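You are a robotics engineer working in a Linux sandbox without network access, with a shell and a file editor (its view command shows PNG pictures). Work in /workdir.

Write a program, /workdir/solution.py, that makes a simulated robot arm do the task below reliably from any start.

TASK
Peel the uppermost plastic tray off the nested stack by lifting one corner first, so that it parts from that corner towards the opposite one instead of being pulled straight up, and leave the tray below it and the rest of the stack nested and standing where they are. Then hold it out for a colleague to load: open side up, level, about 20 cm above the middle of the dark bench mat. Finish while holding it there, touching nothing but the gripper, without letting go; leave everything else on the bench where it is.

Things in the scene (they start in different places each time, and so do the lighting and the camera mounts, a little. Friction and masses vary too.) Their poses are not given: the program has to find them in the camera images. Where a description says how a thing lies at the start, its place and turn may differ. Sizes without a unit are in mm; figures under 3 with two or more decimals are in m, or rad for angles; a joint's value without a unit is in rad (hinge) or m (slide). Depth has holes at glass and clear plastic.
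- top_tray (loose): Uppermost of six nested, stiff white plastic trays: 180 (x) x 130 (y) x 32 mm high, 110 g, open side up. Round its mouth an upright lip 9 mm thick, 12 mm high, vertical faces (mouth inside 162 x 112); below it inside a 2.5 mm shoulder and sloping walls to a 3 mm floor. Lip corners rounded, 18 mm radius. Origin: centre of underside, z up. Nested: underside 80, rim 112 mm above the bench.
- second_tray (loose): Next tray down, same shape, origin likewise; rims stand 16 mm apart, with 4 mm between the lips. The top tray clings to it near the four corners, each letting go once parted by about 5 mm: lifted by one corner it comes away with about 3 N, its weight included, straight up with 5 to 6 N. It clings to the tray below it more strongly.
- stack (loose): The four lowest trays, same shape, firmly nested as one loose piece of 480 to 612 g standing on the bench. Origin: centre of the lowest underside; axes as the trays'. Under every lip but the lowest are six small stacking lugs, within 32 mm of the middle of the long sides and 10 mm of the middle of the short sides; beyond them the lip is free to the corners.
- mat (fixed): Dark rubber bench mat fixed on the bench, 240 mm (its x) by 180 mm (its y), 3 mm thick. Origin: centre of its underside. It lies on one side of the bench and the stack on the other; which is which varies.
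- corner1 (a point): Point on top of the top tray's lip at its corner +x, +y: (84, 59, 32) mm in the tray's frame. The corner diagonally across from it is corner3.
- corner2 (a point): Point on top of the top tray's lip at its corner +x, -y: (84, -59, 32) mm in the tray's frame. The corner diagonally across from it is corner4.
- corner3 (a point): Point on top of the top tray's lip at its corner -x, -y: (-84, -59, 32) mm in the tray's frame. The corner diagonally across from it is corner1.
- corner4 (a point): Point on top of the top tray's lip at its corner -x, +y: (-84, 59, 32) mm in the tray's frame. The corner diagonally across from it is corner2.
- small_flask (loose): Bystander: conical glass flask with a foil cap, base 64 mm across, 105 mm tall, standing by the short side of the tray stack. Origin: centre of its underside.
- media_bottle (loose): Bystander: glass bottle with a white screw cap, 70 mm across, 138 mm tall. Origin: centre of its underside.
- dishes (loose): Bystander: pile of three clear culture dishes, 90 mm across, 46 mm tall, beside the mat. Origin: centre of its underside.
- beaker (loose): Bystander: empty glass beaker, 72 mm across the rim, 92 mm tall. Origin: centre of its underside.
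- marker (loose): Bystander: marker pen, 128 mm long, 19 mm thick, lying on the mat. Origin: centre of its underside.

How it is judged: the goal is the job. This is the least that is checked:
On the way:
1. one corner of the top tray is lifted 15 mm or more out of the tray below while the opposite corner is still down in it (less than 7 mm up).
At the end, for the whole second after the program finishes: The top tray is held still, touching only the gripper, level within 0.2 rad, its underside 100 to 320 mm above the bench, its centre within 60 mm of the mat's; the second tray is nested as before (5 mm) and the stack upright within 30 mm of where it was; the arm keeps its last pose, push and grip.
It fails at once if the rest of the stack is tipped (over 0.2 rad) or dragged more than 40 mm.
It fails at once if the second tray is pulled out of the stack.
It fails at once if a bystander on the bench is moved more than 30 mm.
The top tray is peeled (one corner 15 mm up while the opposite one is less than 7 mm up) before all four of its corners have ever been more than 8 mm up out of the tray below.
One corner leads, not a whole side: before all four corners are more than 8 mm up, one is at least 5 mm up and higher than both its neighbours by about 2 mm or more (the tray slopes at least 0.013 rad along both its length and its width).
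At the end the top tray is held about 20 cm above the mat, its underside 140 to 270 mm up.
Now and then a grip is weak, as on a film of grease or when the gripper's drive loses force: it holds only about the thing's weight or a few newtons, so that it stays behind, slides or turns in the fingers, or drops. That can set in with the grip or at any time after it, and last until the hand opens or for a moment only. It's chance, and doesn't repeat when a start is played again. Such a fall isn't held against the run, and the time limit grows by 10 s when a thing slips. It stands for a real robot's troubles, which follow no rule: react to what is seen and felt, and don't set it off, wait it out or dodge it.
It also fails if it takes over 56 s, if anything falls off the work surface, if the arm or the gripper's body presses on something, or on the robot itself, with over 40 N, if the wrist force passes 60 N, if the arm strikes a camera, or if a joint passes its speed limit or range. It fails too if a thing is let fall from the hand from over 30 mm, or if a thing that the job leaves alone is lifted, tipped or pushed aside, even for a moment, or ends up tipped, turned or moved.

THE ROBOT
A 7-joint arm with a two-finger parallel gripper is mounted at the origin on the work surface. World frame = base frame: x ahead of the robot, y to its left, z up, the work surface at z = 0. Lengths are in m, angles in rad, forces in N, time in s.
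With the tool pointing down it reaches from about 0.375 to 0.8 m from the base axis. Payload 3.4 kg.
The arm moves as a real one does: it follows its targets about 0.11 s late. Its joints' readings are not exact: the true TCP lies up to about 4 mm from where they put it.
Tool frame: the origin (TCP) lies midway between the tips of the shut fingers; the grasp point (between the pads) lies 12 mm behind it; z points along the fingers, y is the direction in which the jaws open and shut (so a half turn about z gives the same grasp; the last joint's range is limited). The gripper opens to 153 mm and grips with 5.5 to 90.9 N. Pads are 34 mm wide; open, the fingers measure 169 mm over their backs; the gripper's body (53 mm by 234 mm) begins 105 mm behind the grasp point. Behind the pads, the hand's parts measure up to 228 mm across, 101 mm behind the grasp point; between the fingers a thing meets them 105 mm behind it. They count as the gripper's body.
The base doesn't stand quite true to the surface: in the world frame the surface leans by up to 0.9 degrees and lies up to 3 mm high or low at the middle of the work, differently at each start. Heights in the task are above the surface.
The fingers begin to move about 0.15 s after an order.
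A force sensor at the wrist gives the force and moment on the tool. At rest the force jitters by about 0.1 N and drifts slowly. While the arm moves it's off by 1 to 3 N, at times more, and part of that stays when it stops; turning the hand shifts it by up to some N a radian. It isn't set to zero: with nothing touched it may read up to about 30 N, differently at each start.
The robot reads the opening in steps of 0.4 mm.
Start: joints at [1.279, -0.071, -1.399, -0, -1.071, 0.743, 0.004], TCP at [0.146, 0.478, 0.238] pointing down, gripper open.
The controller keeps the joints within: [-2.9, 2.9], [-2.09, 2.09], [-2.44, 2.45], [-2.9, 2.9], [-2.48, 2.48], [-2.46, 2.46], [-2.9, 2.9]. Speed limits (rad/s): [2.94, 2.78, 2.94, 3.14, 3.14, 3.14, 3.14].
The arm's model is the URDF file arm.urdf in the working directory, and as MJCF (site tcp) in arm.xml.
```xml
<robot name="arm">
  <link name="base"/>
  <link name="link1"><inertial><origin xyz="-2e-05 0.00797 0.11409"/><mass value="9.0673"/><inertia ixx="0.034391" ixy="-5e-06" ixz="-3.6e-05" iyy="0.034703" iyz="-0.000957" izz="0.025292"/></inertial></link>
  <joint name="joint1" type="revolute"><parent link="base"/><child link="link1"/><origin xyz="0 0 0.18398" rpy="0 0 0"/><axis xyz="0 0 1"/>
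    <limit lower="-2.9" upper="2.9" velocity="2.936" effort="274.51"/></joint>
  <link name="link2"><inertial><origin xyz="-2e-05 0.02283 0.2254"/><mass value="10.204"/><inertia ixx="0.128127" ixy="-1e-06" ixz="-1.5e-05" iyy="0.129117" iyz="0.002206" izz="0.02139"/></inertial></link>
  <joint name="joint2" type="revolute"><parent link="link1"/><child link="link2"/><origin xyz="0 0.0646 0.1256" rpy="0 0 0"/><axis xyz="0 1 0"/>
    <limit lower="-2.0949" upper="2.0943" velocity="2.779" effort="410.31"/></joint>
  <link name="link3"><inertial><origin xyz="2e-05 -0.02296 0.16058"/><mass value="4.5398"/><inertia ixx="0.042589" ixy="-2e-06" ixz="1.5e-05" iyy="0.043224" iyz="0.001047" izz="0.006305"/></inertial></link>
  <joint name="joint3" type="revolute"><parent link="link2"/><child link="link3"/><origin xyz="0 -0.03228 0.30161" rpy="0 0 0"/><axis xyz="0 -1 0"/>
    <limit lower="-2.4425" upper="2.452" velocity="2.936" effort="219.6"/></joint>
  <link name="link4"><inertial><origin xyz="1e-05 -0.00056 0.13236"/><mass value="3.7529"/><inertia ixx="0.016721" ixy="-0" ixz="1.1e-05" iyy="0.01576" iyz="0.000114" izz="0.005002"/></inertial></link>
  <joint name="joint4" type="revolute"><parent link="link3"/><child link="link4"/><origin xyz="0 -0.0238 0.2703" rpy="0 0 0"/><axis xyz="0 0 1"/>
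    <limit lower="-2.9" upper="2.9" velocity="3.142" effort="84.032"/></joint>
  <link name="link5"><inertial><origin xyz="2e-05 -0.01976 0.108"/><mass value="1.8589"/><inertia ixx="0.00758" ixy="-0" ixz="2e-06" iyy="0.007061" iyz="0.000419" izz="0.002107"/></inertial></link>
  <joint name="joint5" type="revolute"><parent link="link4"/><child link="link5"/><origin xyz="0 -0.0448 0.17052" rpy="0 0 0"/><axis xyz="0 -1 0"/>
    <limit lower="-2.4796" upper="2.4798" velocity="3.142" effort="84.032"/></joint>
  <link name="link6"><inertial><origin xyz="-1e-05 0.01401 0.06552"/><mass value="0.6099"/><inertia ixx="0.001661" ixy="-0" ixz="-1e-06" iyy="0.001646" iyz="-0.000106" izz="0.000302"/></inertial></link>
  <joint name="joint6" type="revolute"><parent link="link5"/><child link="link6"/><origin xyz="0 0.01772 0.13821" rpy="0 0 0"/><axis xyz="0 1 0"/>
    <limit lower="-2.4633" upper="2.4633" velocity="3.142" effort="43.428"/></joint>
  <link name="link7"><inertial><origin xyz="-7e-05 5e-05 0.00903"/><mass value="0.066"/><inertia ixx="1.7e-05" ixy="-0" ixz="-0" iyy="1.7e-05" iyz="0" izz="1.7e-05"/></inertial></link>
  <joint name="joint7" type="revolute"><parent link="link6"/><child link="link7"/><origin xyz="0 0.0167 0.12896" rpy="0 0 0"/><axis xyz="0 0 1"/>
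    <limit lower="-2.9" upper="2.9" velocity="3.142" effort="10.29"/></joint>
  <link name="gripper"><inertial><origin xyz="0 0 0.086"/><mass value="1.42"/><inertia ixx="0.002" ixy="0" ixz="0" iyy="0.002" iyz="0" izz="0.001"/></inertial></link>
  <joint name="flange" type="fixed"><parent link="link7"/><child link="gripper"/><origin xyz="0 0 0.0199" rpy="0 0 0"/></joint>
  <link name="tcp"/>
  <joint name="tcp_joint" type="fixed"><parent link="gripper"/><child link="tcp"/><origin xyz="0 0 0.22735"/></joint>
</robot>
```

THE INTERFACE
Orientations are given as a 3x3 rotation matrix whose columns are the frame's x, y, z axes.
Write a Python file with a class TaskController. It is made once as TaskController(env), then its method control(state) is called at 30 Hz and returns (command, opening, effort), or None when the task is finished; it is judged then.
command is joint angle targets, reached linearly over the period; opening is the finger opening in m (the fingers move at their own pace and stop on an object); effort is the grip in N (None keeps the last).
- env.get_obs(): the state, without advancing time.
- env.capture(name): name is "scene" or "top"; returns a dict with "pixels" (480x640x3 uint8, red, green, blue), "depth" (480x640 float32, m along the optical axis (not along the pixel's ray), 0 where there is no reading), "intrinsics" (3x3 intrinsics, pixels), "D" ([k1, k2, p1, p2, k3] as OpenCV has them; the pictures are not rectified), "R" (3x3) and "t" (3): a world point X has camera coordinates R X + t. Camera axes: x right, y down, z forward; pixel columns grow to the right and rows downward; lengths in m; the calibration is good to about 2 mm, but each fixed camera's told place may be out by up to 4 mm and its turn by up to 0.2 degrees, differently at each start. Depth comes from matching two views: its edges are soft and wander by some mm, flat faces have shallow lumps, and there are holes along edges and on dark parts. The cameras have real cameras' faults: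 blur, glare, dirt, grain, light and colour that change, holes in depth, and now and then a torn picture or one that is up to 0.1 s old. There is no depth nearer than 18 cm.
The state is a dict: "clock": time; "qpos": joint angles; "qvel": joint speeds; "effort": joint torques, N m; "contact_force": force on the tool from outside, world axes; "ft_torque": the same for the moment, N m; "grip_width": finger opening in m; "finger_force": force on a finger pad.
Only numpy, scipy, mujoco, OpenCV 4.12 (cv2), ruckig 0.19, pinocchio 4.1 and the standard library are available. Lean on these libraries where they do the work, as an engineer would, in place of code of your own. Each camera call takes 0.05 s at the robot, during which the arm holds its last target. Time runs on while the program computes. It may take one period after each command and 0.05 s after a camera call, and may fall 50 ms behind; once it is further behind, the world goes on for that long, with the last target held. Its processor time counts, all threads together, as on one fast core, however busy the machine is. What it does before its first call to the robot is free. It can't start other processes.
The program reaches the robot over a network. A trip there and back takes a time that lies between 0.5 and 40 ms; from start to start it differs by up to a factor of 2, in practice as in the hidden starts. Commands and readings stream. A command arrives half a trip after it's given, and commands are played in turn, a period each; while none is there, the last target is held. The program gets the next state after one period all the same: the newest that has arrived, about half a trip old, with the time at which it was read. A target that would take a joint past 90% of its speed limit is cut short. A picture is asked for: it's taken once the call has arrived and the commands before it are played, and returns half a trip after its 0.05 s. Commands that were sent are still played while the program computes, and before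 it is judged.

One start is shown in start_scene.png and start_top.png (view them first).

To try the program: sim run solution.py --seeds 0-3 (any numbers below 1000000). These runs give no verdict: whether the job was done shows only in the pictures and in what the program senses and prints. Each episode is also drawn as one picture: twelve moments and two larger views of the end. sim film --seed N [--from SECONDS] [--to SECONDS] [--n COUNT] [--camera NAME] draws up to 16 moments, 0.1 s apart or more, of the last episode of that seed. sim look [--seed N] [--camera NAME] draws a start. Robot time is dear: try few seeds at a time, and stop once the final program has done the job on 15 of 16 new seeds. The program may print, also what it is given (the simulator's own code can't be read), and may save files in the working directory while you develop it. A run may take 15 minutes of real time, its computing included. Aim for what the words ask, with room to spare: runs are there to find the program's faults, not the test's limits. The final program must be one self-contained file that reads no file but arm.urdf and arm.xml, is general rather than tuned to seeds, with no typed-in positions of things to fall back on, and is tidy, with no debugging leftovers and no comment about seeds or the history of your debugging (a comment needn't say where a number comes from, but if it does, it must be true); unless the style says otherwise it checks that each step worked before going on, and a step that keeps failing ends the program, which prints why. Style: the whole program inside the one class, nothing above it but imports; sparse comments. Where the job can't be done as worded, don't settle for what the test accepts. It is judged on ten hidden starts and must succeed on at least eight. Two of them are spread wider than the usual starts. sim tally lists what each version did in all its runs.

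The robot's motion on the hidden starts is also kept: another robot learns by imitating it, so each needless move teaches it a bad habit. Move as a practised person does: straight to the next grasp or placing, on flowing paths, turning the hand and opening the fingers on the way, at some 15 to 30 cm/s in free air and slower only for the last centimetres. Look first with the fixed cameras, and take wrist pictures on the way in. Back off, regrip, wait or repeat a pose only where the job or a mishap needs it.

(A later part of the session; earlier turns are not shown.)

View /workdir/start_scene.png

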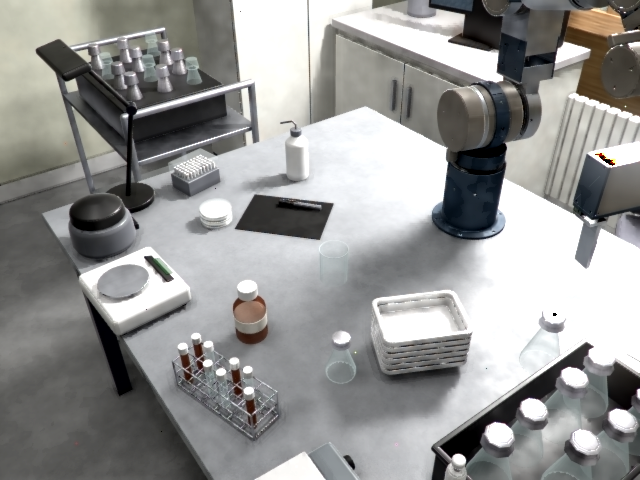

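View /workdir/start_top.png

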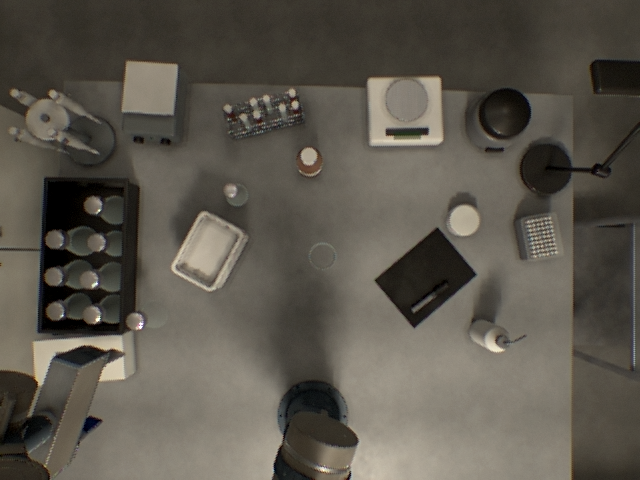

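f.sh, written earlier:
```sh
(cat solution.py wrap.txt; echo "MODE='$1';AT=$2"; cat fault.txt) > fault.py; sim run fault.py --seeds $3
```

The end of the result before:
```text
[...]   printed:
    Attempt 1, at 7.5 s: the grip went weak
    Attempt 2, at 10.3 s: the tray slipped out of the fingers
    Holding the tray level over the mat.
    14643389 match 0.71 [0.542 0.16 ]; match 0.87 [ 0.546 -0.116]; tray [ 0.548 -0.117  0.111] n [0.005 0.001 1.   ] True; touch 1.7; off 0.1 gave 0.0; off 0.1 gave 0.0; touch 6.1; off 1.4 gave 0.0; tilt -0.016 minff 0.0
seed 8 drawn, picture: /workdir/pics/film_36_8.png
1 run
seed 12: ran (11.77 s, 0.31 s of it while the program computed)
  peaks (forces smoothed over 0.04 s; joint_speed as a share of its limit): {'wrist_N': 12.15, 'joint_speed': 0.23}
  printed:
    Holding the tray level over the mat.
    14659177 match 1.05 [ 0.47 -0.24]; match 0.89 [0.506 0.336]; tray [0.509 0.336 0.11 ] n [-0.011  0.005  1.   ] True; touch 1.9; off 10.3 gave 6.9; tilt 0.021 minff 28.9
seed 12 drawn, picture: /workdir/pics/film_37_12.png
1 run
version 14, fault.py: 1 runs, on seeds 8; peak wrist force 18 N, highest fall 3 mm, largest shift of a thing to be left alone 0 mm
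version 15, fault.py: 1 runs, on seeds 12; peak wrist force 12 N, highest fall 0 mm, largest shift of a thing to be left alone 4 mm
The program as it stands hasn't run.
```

```bash
cd /workdir; cat >> fault.txt <<'E'
    def open(s,pos,w):
        if MODE=='side' and s.t0 is None:
            yield from s.line(pos+.002*s.up,s.rot); pos=pos+.0155*s.rot[:,1]; yield from s.line(pos+.002*s.up,s.rot)
        yield from super().open(pos,w)
E
bash f.sh drop 2.7 8; bash f.sh side 0 13; sim tally | tail -3
```

```bash
cd /workdir; sed -n 1,235p solution.py
```

```text
seed 8: ran (13.87 s, 0.57 s of it while the program computed)
  peaks (forces smoothed over 0.04 s; joint_speed as a share of its limit): {'wrist_N': 17.99, 'joint_speed': 0.18}
  printed:
    Attempt 1, at 10.3 s: the tray slipped out of the fingers
    Stopped: the fallen tray lies where the hand has no room to take it
    15843513 match 0.71 [0.542 0.16 ]; match 0.87 [ 0.546 -0.116]; tray [ 0.548 -0.117  0.111] n [0.005 0.001 1.   ] True; touch 1.7; off 0.1 gave 0.0; match 0.83 [0.55  0.048]; tray [0.554 0.048 0.043] n [ 0.009 -0.261  0.965] False minff 0.0
seed 8 drawn, picture: /workdir/pics/film_38_8.png
1 run
seed 13: ran (13.51 s, 0.3 s of it while the program computed)
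  peaks (forces smoothed over 0.04 s; joint_speed as a share of its limit): {'wrist_N': 21.4, 'joint_speed': 0.18}
  printed:
    Holding the tray level over the mat.
    15863458 match 0.94 [ 0.494 -0.116]; match 0.89 [0.498 0.212]; tray [0.501 0.214 0.113] n [ 0.007 -0.004  1.   ] True; touch 1.0; off 6.9 gave 3.0; tilt -0.043 minff 40.0
seed 13 drawn, picture: /workdir/pics/film_39_13.png
1 run
version 16, fault.py: 1 runs, on seeds 8; peak wrist force 18 N, highest fall 130 mm, largest shift of a thing to be left alone 32 mm
version 17, fault.py: 1 runs, on seeds 13; peak wrist force 21 N, highest fall 0 mm, largest shift of a thing to be left alone 6 mm
The program as it stands hasn't run.
```

```text
import cv2
import mujoco
import numpy as np
import ruckig
from scipy import ndimage
from scipy.optimize import minimize
from scipy.spatial.transform import Rotation


class TaskController:
    """Grips the top tray's lip across its width, peels it corner first and holds it over the mat.

    A tray's pose is the centre of its rim and its axes (length, width, up).
    """

    DT = 1 / 30
    HALF, MAT_HALF = np.array([0.090, 0.065]), np.array([0.120, 0.090])
    RADIUS, LIP, HEIGHT, FLOOR = 0.018, 0.009, 0.032, 0.003
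    NESTED_RIM, PITCH = 0.112, 0.016
    OPEN, PROBE, SHUT, GRIP = 0.153, 0.122, 0.125, 40.0
    BITE = 0.012
    CRUISE = 0.208 + HEIGHT - BITE
    PEEL_ANGLE = 0.16
    SPEED, TOUCH_SPEED, STANDOFF = 0.28, 0.014, 0.011
    ATTEMPTS = 4
    CELL, ORIGIN, GRID = 0.004, np.array([0.05, -0.70]), (210, 350)
    # Mean offset, measured in trial grasps, from where the top camera sees the tray to where the fingers meet it.
    HAND_EYE = np.array([0.005, 0.0, 0.0])
    DOWN = np.diag([1.0, -1.0, -1.0])

    class Failed(Exception):
        """The job can't go on."""

    class Mishap(Exception):
        """A step went wrong and may be tried again."""

    class Slipped(Mishap):
        """The tray has left the fingers."""

    class Slack(Mishap):
        """The grip has lost its force before the tray was lifted clear."""

    def __init__(self, env):
        self.env = env
        self.model = mujoco.MjModel.from_xml_path("arm.xml")
        self.data = mujoco.MjData(self.model)
        self.rays = {}
        self.bench = self.up = None
        self.state = env.get_obs()
        self.q = np.array(self.state["qpos"])
        self.pos, self.rot = self.fk(self.q)
        self.stride = np.zeros(3)
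        self.opening = self.OPEN
        self.seat = None
        self.felt_rim = np.inf
        self.off_centre = 0.0
        self.cloud = None
        self.job = self.run()

    def control(self, state):
        self.state = state
        try:
            return next(self.job, None)
        except self.Failed as why:
            print("Stopped:", why)
            return None

    # The job

    def run(self):
        mat, (rim, axes, nested) = self.survey(lambda view: (self.find_mat(view), self.find_tray(view)))
        stack, mishap = rim, None
        for attempt in range(1, self.ATTEMPTS + 1):
            try:
                if isinstance(mishap, self.Slack):
                    yield from self.reseat()
                else:
                    yield from self.straddle(rim, axes, nested)
                yield from self.close()
                if nested:
                    yield from self.holding(self.peel(mat), can_regrip=True)
                yield from self.holding(self.present(mat))
                print("Holding the tray level over the mat.")
                return
            except self.Mishap as why:
                mishap = why
            print(f"Attempt {attempt}, at {self.state['clock']:.1f} s: {mishap}")
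            stayed = isinstance(mishap, self.Slipped) and nested and np.linalg.norm(self.tcp() - self.seat[0]) < 0.035
            yield from self.brake()
            if stayed:
                rim = self.seat[0] + self.BITE * self.up
            elif not isinstance(mishap, self.Slack) and attempt < self.ATTEMPTS:
                yield from self.clear_view()
                rim, axes, nested = self.survey(lambda view: self.find_tray(view, stack))
        raise self.Failed(f"{self.ATTEMPTS} attempts failed, the last because {mishap}")

    def straddle(self, rim, axes, nested):
        """Brings the open fingers down beside the lip's long sides."""
        normal = axes[:, 2]
        rot = self.nearest_grasp(rim, axes @ self.DOWN)
        self.off_centre = 0.0 if nested else self.free_place(rim, rot)
        spot = rim + self.off_centre * rot[:, 0]
        above = spot + self.STANDOFF * normal
        if np.linalg.norm((above - self.pos)[:2]) < 0.03:
            yield from self.line(above, rot)
        else:
            self.opening = self.PROBE
            yield from self.travel(above, rot, normal, self.TOUCH_SPEED)
        touch = yield from self.feel_rim(spot, normal, 0.006 if nested else 0.010)
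        yield from self.open(touch + 0.001 * normal, self.OPEN)
        depth = self.BITE
        if nested:
            # A tray that has fallen back sits high; the fingers may still go as low as before.
            self.felt_rim = min(self.felt_rim, self.height(touch))
            depth += self.height(touch) - self.felt_rim
        side = yield from self.sink(touch - depth * normal, rot)
        if side:
            yield from self.line(touch + 0.002 * normal, rot)
            touch = touch + 0.009 * side * rot[:, 1]
            yield from self.line(touch + 0.002 * normal, rot)
            if (yield from self.sink(touch - depth * normal, rot)):
                raise self.Mishap("a finger was blocked beside the lip")

    def free_place(self, rim, rot):
        """How far from a fallen tray's middle the fingers and the hand have a clear way down."""
        along, across, behind = ((self.cloud - rim) @ rot * [1, 1, -1]).T
        fingers = (abs(abs(across) - 0.072) < 0.018) & (behind > 0.012)
        body = (abs(across) < 0.123) & (behind > 0.095)
        for shift in (0.0, 0.025, -0.025, 0.05, -0.05):
            gap = abs(along - shift)
            if np.count_nonzero(fingers & (gap < 0.025) | body & (gap < 0.035)) < 3:
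                return shift
        raise self.Failed("the fallen tray lies where the hand has no room to take it")

    def feel_rim(self, rim, normal, reach):
        """Sets the fingertips on the rim: the cameras don't give its height well enough to miss the next lip."""
        self.opening = self.PROBE
        forces = []
        while (self.tcp() - rim) @ normal > -reach and (self.pos - rim) @ normal > -reach - 0.005:
            forces.append(self.state["contact_force"] @ normal)
            if self.state["finger_force"] > 0.5 or forces[-1] - np.median(forces[-9:]) > 3:
                return self.pos + (self.tcp() - self.pos) @ normal * normal
            yield self.command(self.pos - self.TOUCH_SPEED * self.DT * normal, self.rot)
        raise self.Mishap("the rim was not felt where it was seen")

    def sink(self, goal, rot):
        """Lowers the fingers. Returns 0, or the side along the jaw axis of a finger that met something."""
        free = self.state
        for order in self.line(goal, rot, speed=0.022):
            yield order
            force, moment = ((self.state[key] - free[key]) @ self.rot for key in ("contact_force", "ft_torque"))
            if force[2] < -5:
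                yield self.command(self.tcp(), self.rot)
                return np.copysign(1, -moment[0] - self.model.site("tcp").pos[2] * force[1])
        return 0

    def open(self, pos, width):
        self.opening = width
        for _ in range(30):
            yield self.command(pos, self.rot)
            if self.state["grip_width"] > 2 * self.HALF[1] + 0.002:
                return
        raise self.Failed("the fingers do not open")

    def close(self):
        """Shuts the jaws, giving way to the finger that touches first so as not to drag the stack."""
        jaw, step, free = self.rot[:, 1], 0.001, [self.state["contact_force"]]
        for _ in range(int((self.opening - self.SHUT) / step) + 8):
            force, pad = self.state["contact_force"], self.state["finger_force"]
            if self.is_firm():
                break
            give = 0
            if pad < 0.1:
                free.append(force)
            elif self.opening > 2 * self.HALF[1]:
                give = np.clip((force - np.median(free[-8:], axis=0)) @ jaw, -1, 1) * step / 2
            self.opening = max(self.SHUT, self.opening - step)
            yield self.command(self.pos + give * jaw, self.rot)
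        self.seat = self.pos, self.rot
        if not self.has_tray():
            raise self.Mishap("the jaws did not shut on the lip")
        if not self.is_firm():
            raise self.Slack("the grip is weak")

    def reseat(self):
        """Lets the tray back down and eases the fingers off it, ready for a new grip."""
        yield from self.sink(*self.seat)
        yield from self.open(self.pos, 2 * self.HALF[1] + 0.012)
        if np.linalg.norm(self.pos - self.seat[0]) > 0.001 and (yield from self.sink(*self.seat)):
            raise self.Mishap("a finger was blocked beside the lip")

    def peel(self, mat):
        """Hinges the tray on its corner nearest the mat, which raises the opposite corner first."""
        pos, rot = self.pos, self.rot
        hinge = rot[:, :2] @ np.copysign(self.HALF - 0.003, (mat - pos) @ rot[:, :2])
        axis = np.cross(self.up, hinge) / np.linalg.norm(hinge)
        unloaded = self.state["contact_force"]
        for angle in self.profile(self.PEEL_ANGLE, 0.2, 0.8):
            if np.linalg.norm(self.state["contact_force"] - unloaded) > 20:
                raise self.Failed("the tray is jammed in the stack")
            turn = Rotation.from_rotvec(angle * axis).as_matrix()
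            yield self.command(pos + hinge - turn @ hinge, turn @ rot)

    def present(self, mat):
        rot = self.level_hand(mat)
        goal = self.at_height(mat + self.off_centre * rot[:, 0], self.CRUISE)
        yield from self.travel(goal, rot, self.up)
        for _ in range(3):
            for _ in range(6):
                yield self.command(self.pos, self.rot)
            tilt = self.held_tilt()
            yield self.command(self.pos, self.rot)
            if tilt is None:
                continue
            if abs(tilt) < 0.1:
                return
            yield from self.line(goal, Rotation.from_rotvec(-tilt * self.rot[:, 1]).as_matrix() @ self.rot)
        raise self.Failed("the tray is held over the mat, but was not seen to be level")

    def holding(self, motion, can_regrip=False):
        """Plays a motion while watching the grip."""
        weak = 0
        for order in motion:
            yield order
            if not self.has_tray():
                raise self.Slipped("the tray slipped out of the fingers")
            weak = 0 if self.is_firm() else weak + 1
            if weak > 6 and can_regrip:
                raise self.Slack("the grip went weak")

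    def is_firm(self):
        return self.state["finger_force"] > self.GRIP / 2

    def has_tray(self):
        return -0.0025 < self.state["grip_width"] - 2 * self.HALF[1] < 0.008
```

```bash
cd /workdir; sim run solution.py --seeds 100-115 | tee out | grep -v -e drawn -e printed | sed 's/(forces.*limit)//'; sim tally | tail -3; python - <<'E'
import re,cv2,numpy as np
f=re.findall(r'picture: (\S+)',open('out').read()); ims=[cv2.resize(cv2.imread(x)[675:],(900,338),interpolation=cv2.INTER_AREA) for x in f]; print(len(f))
for n,k in(('a',0),('b',8)): cv2.imwrite(f'pics/{n}.png',np.vstack([np.hstack(ims[i:i+2]) for i in range(k,k+8,2)]))
E
```

```text
seed 100: ran (14.16 s, 0.36 s of it while the program computed)
  peaks : {'wrist_N': 16.55, 'joint_speed': 0.17}
    Holding the tray level over the mat.
seed 101: ran (11.87 s, 0.41 s of it while the program computed)
  peaks : {'wrist_N': 14.93, 'joint_speed': 0.18}
    Holding the tray level over the mat.
seed 102: ran (13.67 s, 0.42 s of it while the program computed)
  peaks : {'wrist_N': 16.61, 'joint_speed': 0.17}
    Holding the tray level over the mat.
seed 103: ran (12.02 s, 0.36 s of it while the program computed)
  peaks : {'wrist_N': 16.47, 'joint_speed': 0.25}
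    Holding the tray level over the mat.
seed 104: ran (14.3 s, 0.3 s of it while the program computed)
  peaks : {'wrist_N': 15.37, 'joint_speed': 0.18}
    Attempt 1, at 7.6 s: the grip went weak
    Holding the tray level over the mat.
seed 105: ran (14.01 s, 0.34 s of it while the program computed)
  peaks : {'wrist_N': 16.42, 'joint_speed': 0.17}
    Holding the tray level over the mat.
seed 106: ran (11.82 s, 0.33 s of it while the program computed)
  peaks : {'wrist_N': 11.33, 'joint_speed': 0.36}
    Holding the tray level over the mat.
seed 107: ran (14.17 s, 0.33 s of it while the program computed)
  peaks : {'wrist_N': 17.65, 'joint_speed': 0.19}
    Holding the tray level over the mat.
seed 108: ran (14.57 s, 0.34 s of it while the program computed)
  peaks : {'wrist_N': 11.66, 'joint_speed': 0.17}
    Holding the tray level over the mat.
seed 109: ran (10.98 s, 0.29 s of it while the program computed)
  peaks : {'wrist_N': 17.51, 'joint_speed': 0.18}
    Holding the tray level over the mat.
seed 110: ran (13.78 s, 0.34 s of it while the program computed)
  peaks : {'wrist_N': 10.62, 'joint_speed': 0.33}
    Attempt 1, at 6.0 s: the grip went weak
    Holding the tray level over the mat.
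seed 111: ran (13.72 s, 0.35 s of it while the program computed)
  peaks : {'wrist_N': 15.14, 'joint_speed': 0.18}
    Holding the tray level over the mat.
seed 112: ran (13.24 s, 0.41 s of it while the program computed)
  peaks : {'wrist_N': 17.82, 'joint_speed': 0.19}
    Holding the tray level over the mat.
seed 113: ran (13.19 s, 0.36 s of it while the program computed)
  peaks : {'wrist_N': 17.33, 'joint_speed': 0.18}
    Holding the tray level over the mat.
seed 114: ran (11.74 s, 0.32 s of it while the program computed)
  peaks : {'wrist_N': 14.86, 'joint_speed': 0.17}
    Holding the tray level over the mat.
seed 115: ran (12.07 s, 0.32 s of it while the program computed)
  peaks : {'wrist_N': 14.34, 'joint_speed': 0.27}
    Holding the tray level over the mat.
16 run
version 16, fault.py: 1 runs, on seeds 8; peak wrist force 18 N, highest fall 130 mm, largest shift of a thing to be left alone 32 mm
version 17, fault.py: 1 runs, on seeds 13; peak wrist force 21 N, highest fall 0 mm, largest shift of a thing to be left alone 6 mm
version 18, solution.py as it stands: 16 runs, on seeds 100-115; peak wrist force 18 N, highest fall 0 mm, largest shift of a thing to be left alone 4 mm
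16
```

View /workdir/pics/a.png

View /workdir/pics/b.png

```bash
cd /workdir; f=$(sim film --seed 110 --from 7.5 --to 9.3 --n 4 --camera scene | grep -oP 'picture: \K\S+'); cp $f pics/peel.png; grep -n "print\|seed" solution.py; sim tally | tail -1
```

View /workdir/pics/peel.png

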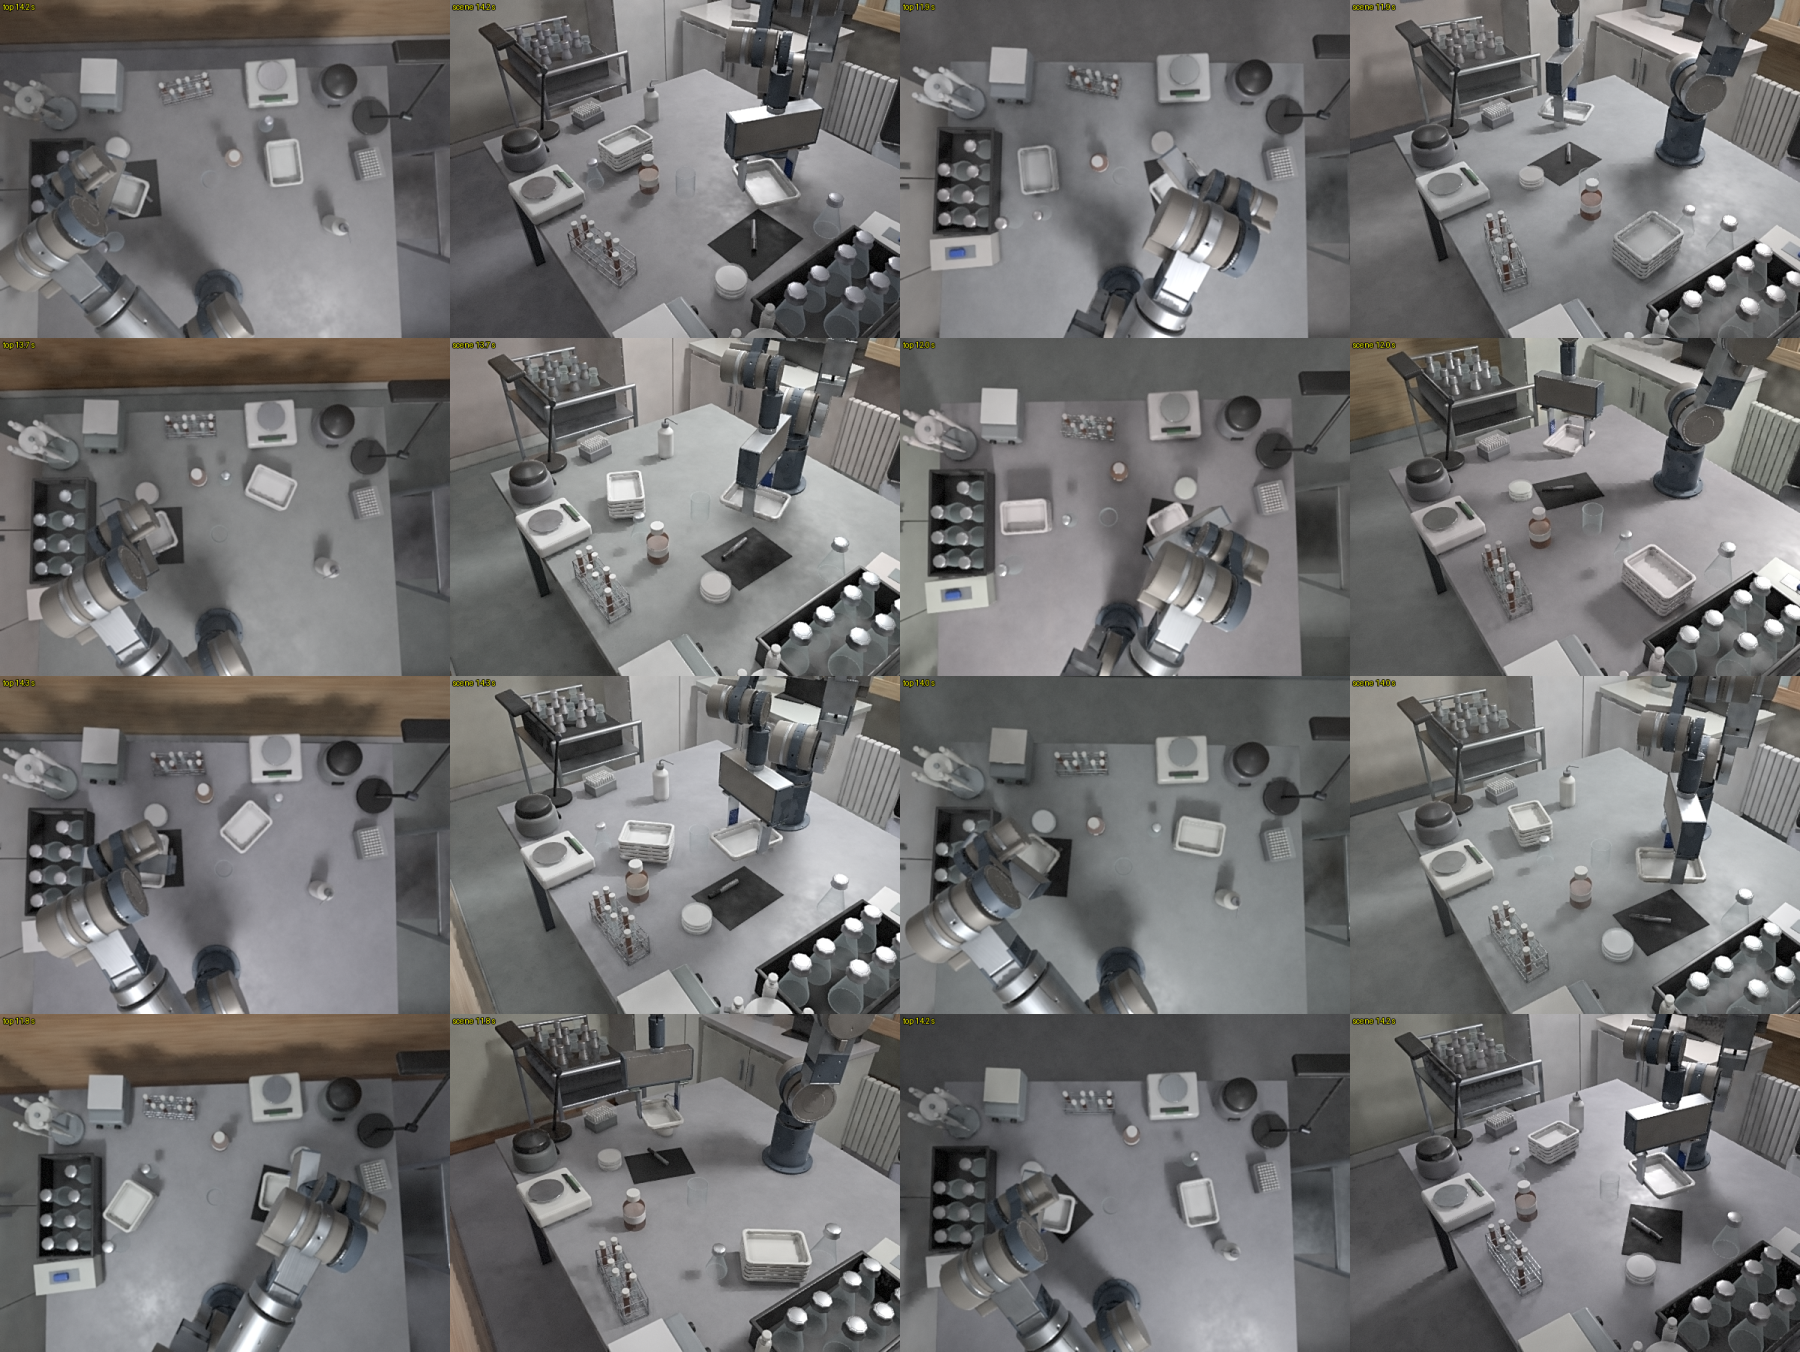

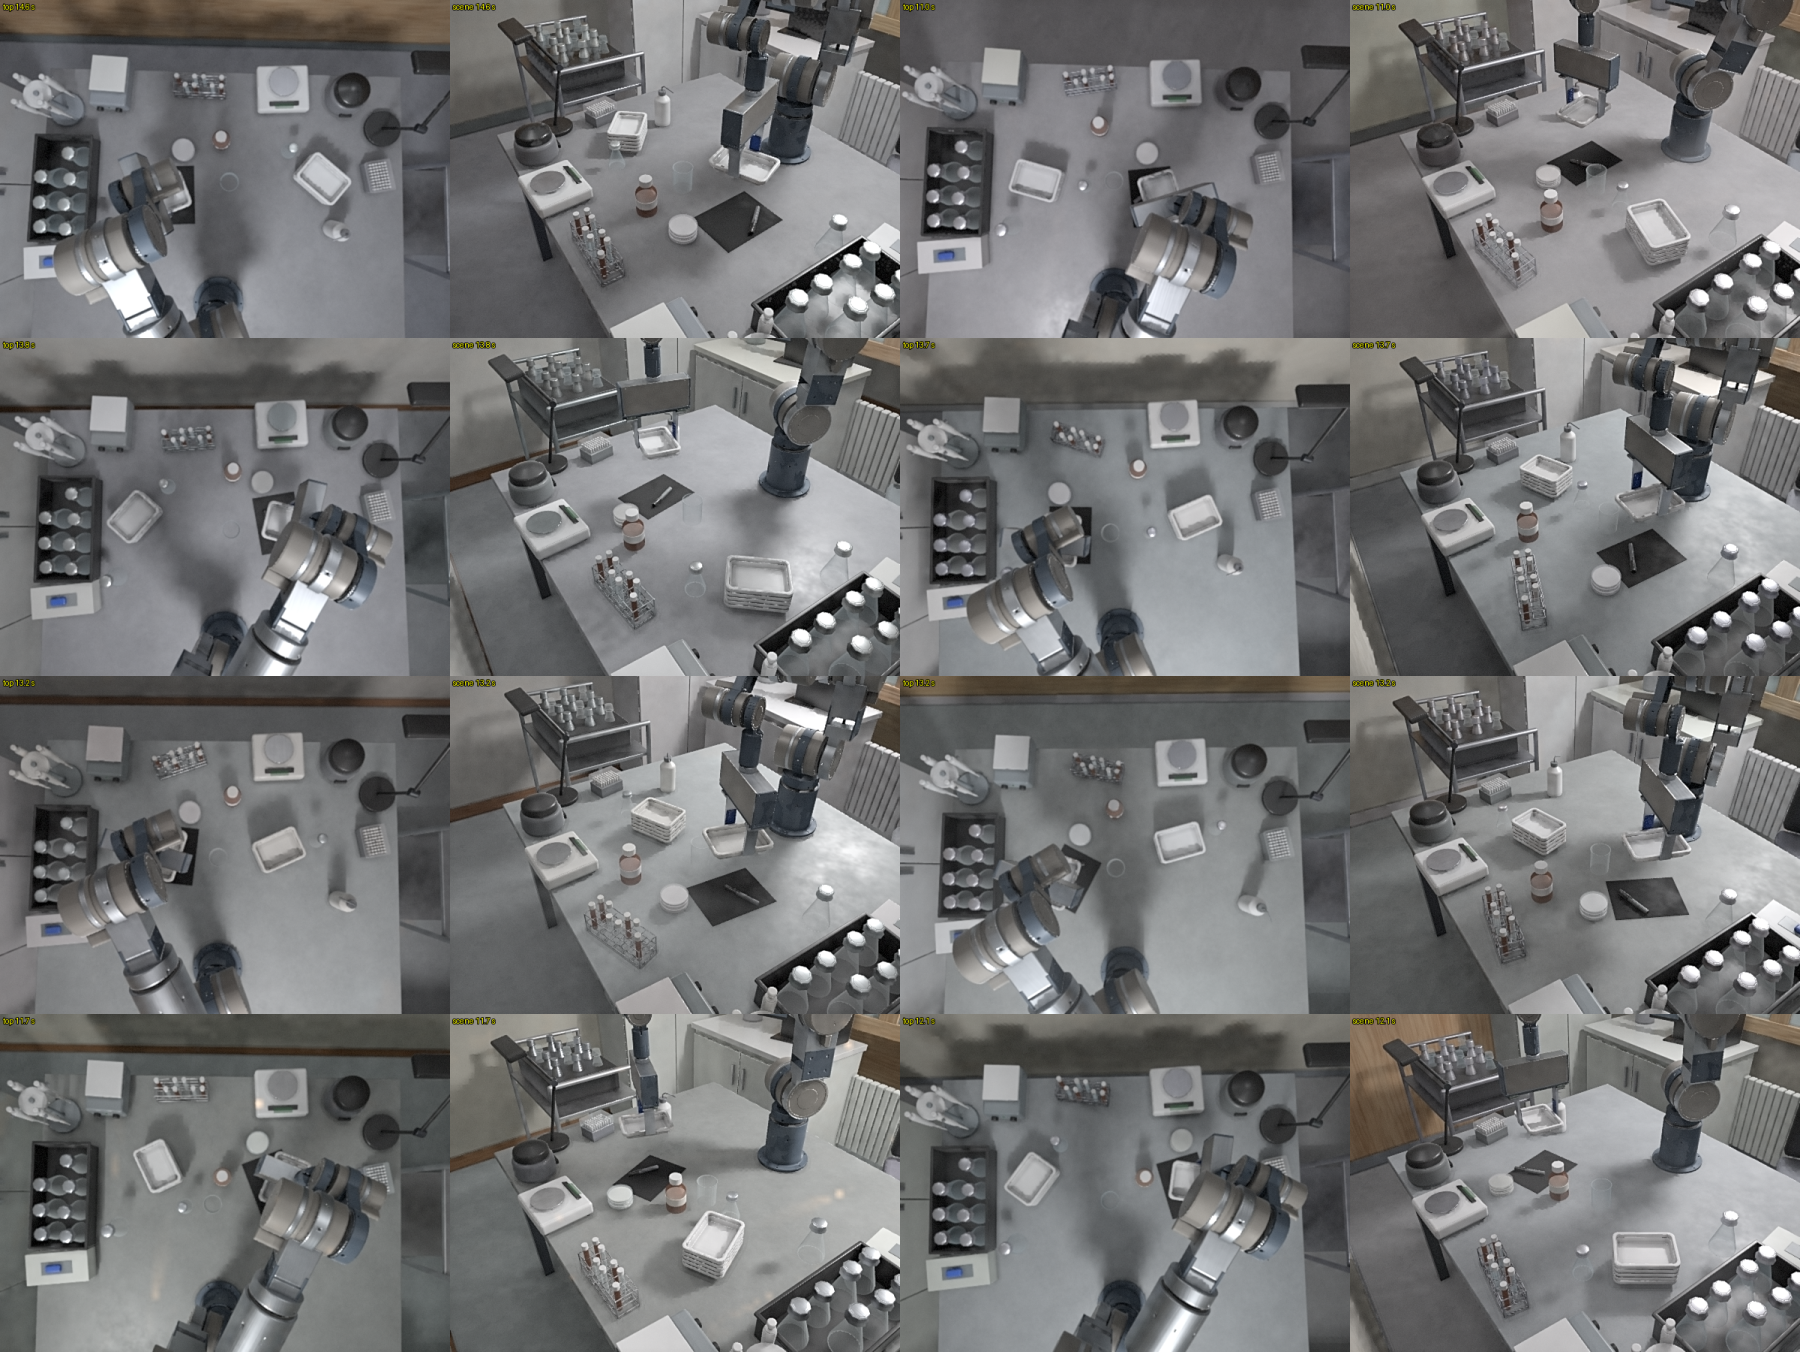

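```text
65:            print("Stopped:", why)
83:                print("Holding the tray level over the mat.")
87:            print(f"Attempt {attempt}, at {self.state['clock']:.1f} s: {mishap}")
version 18, solution.py as it stands: 16 runs, on seeds 100-115; peak wrist force 18 N, highest fall 0 mm, largest shift of a thing to be left alone 4 mm
```

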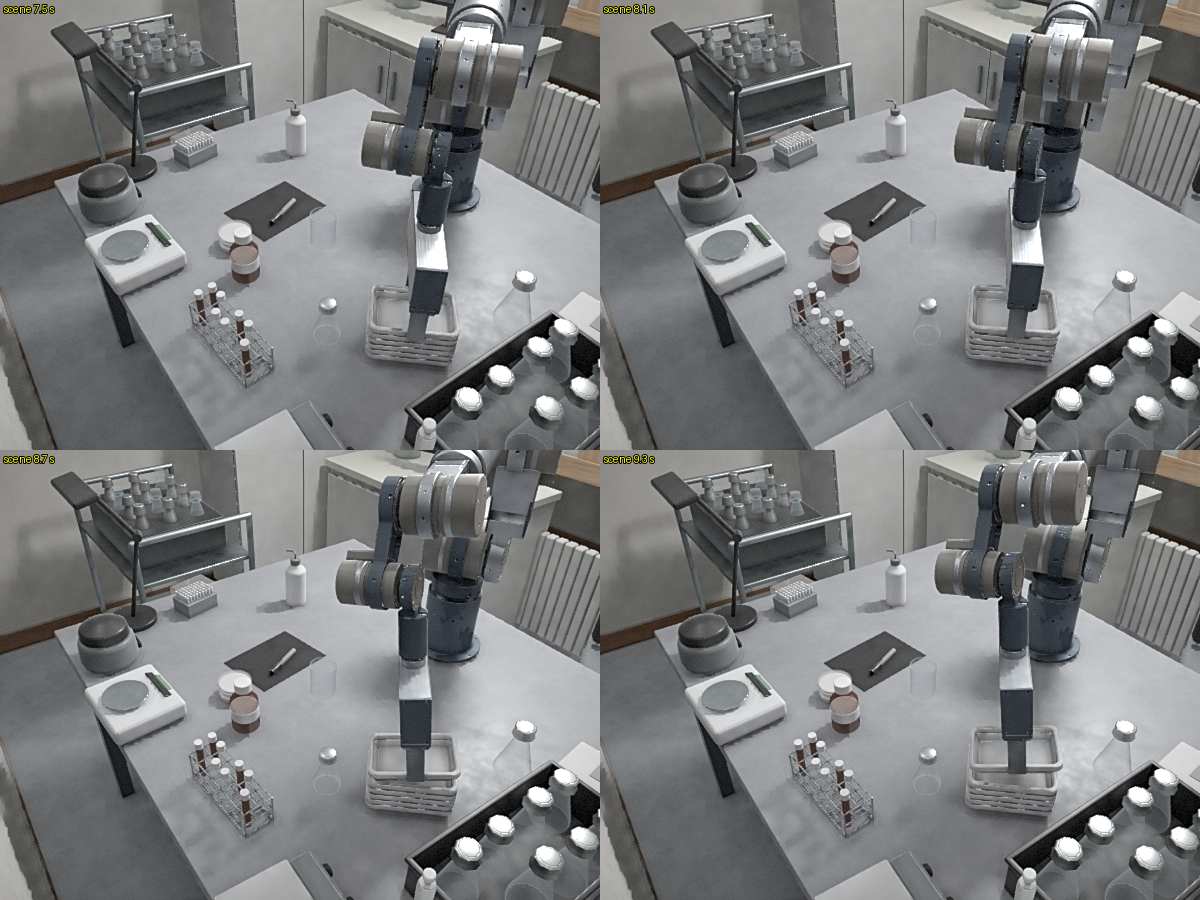

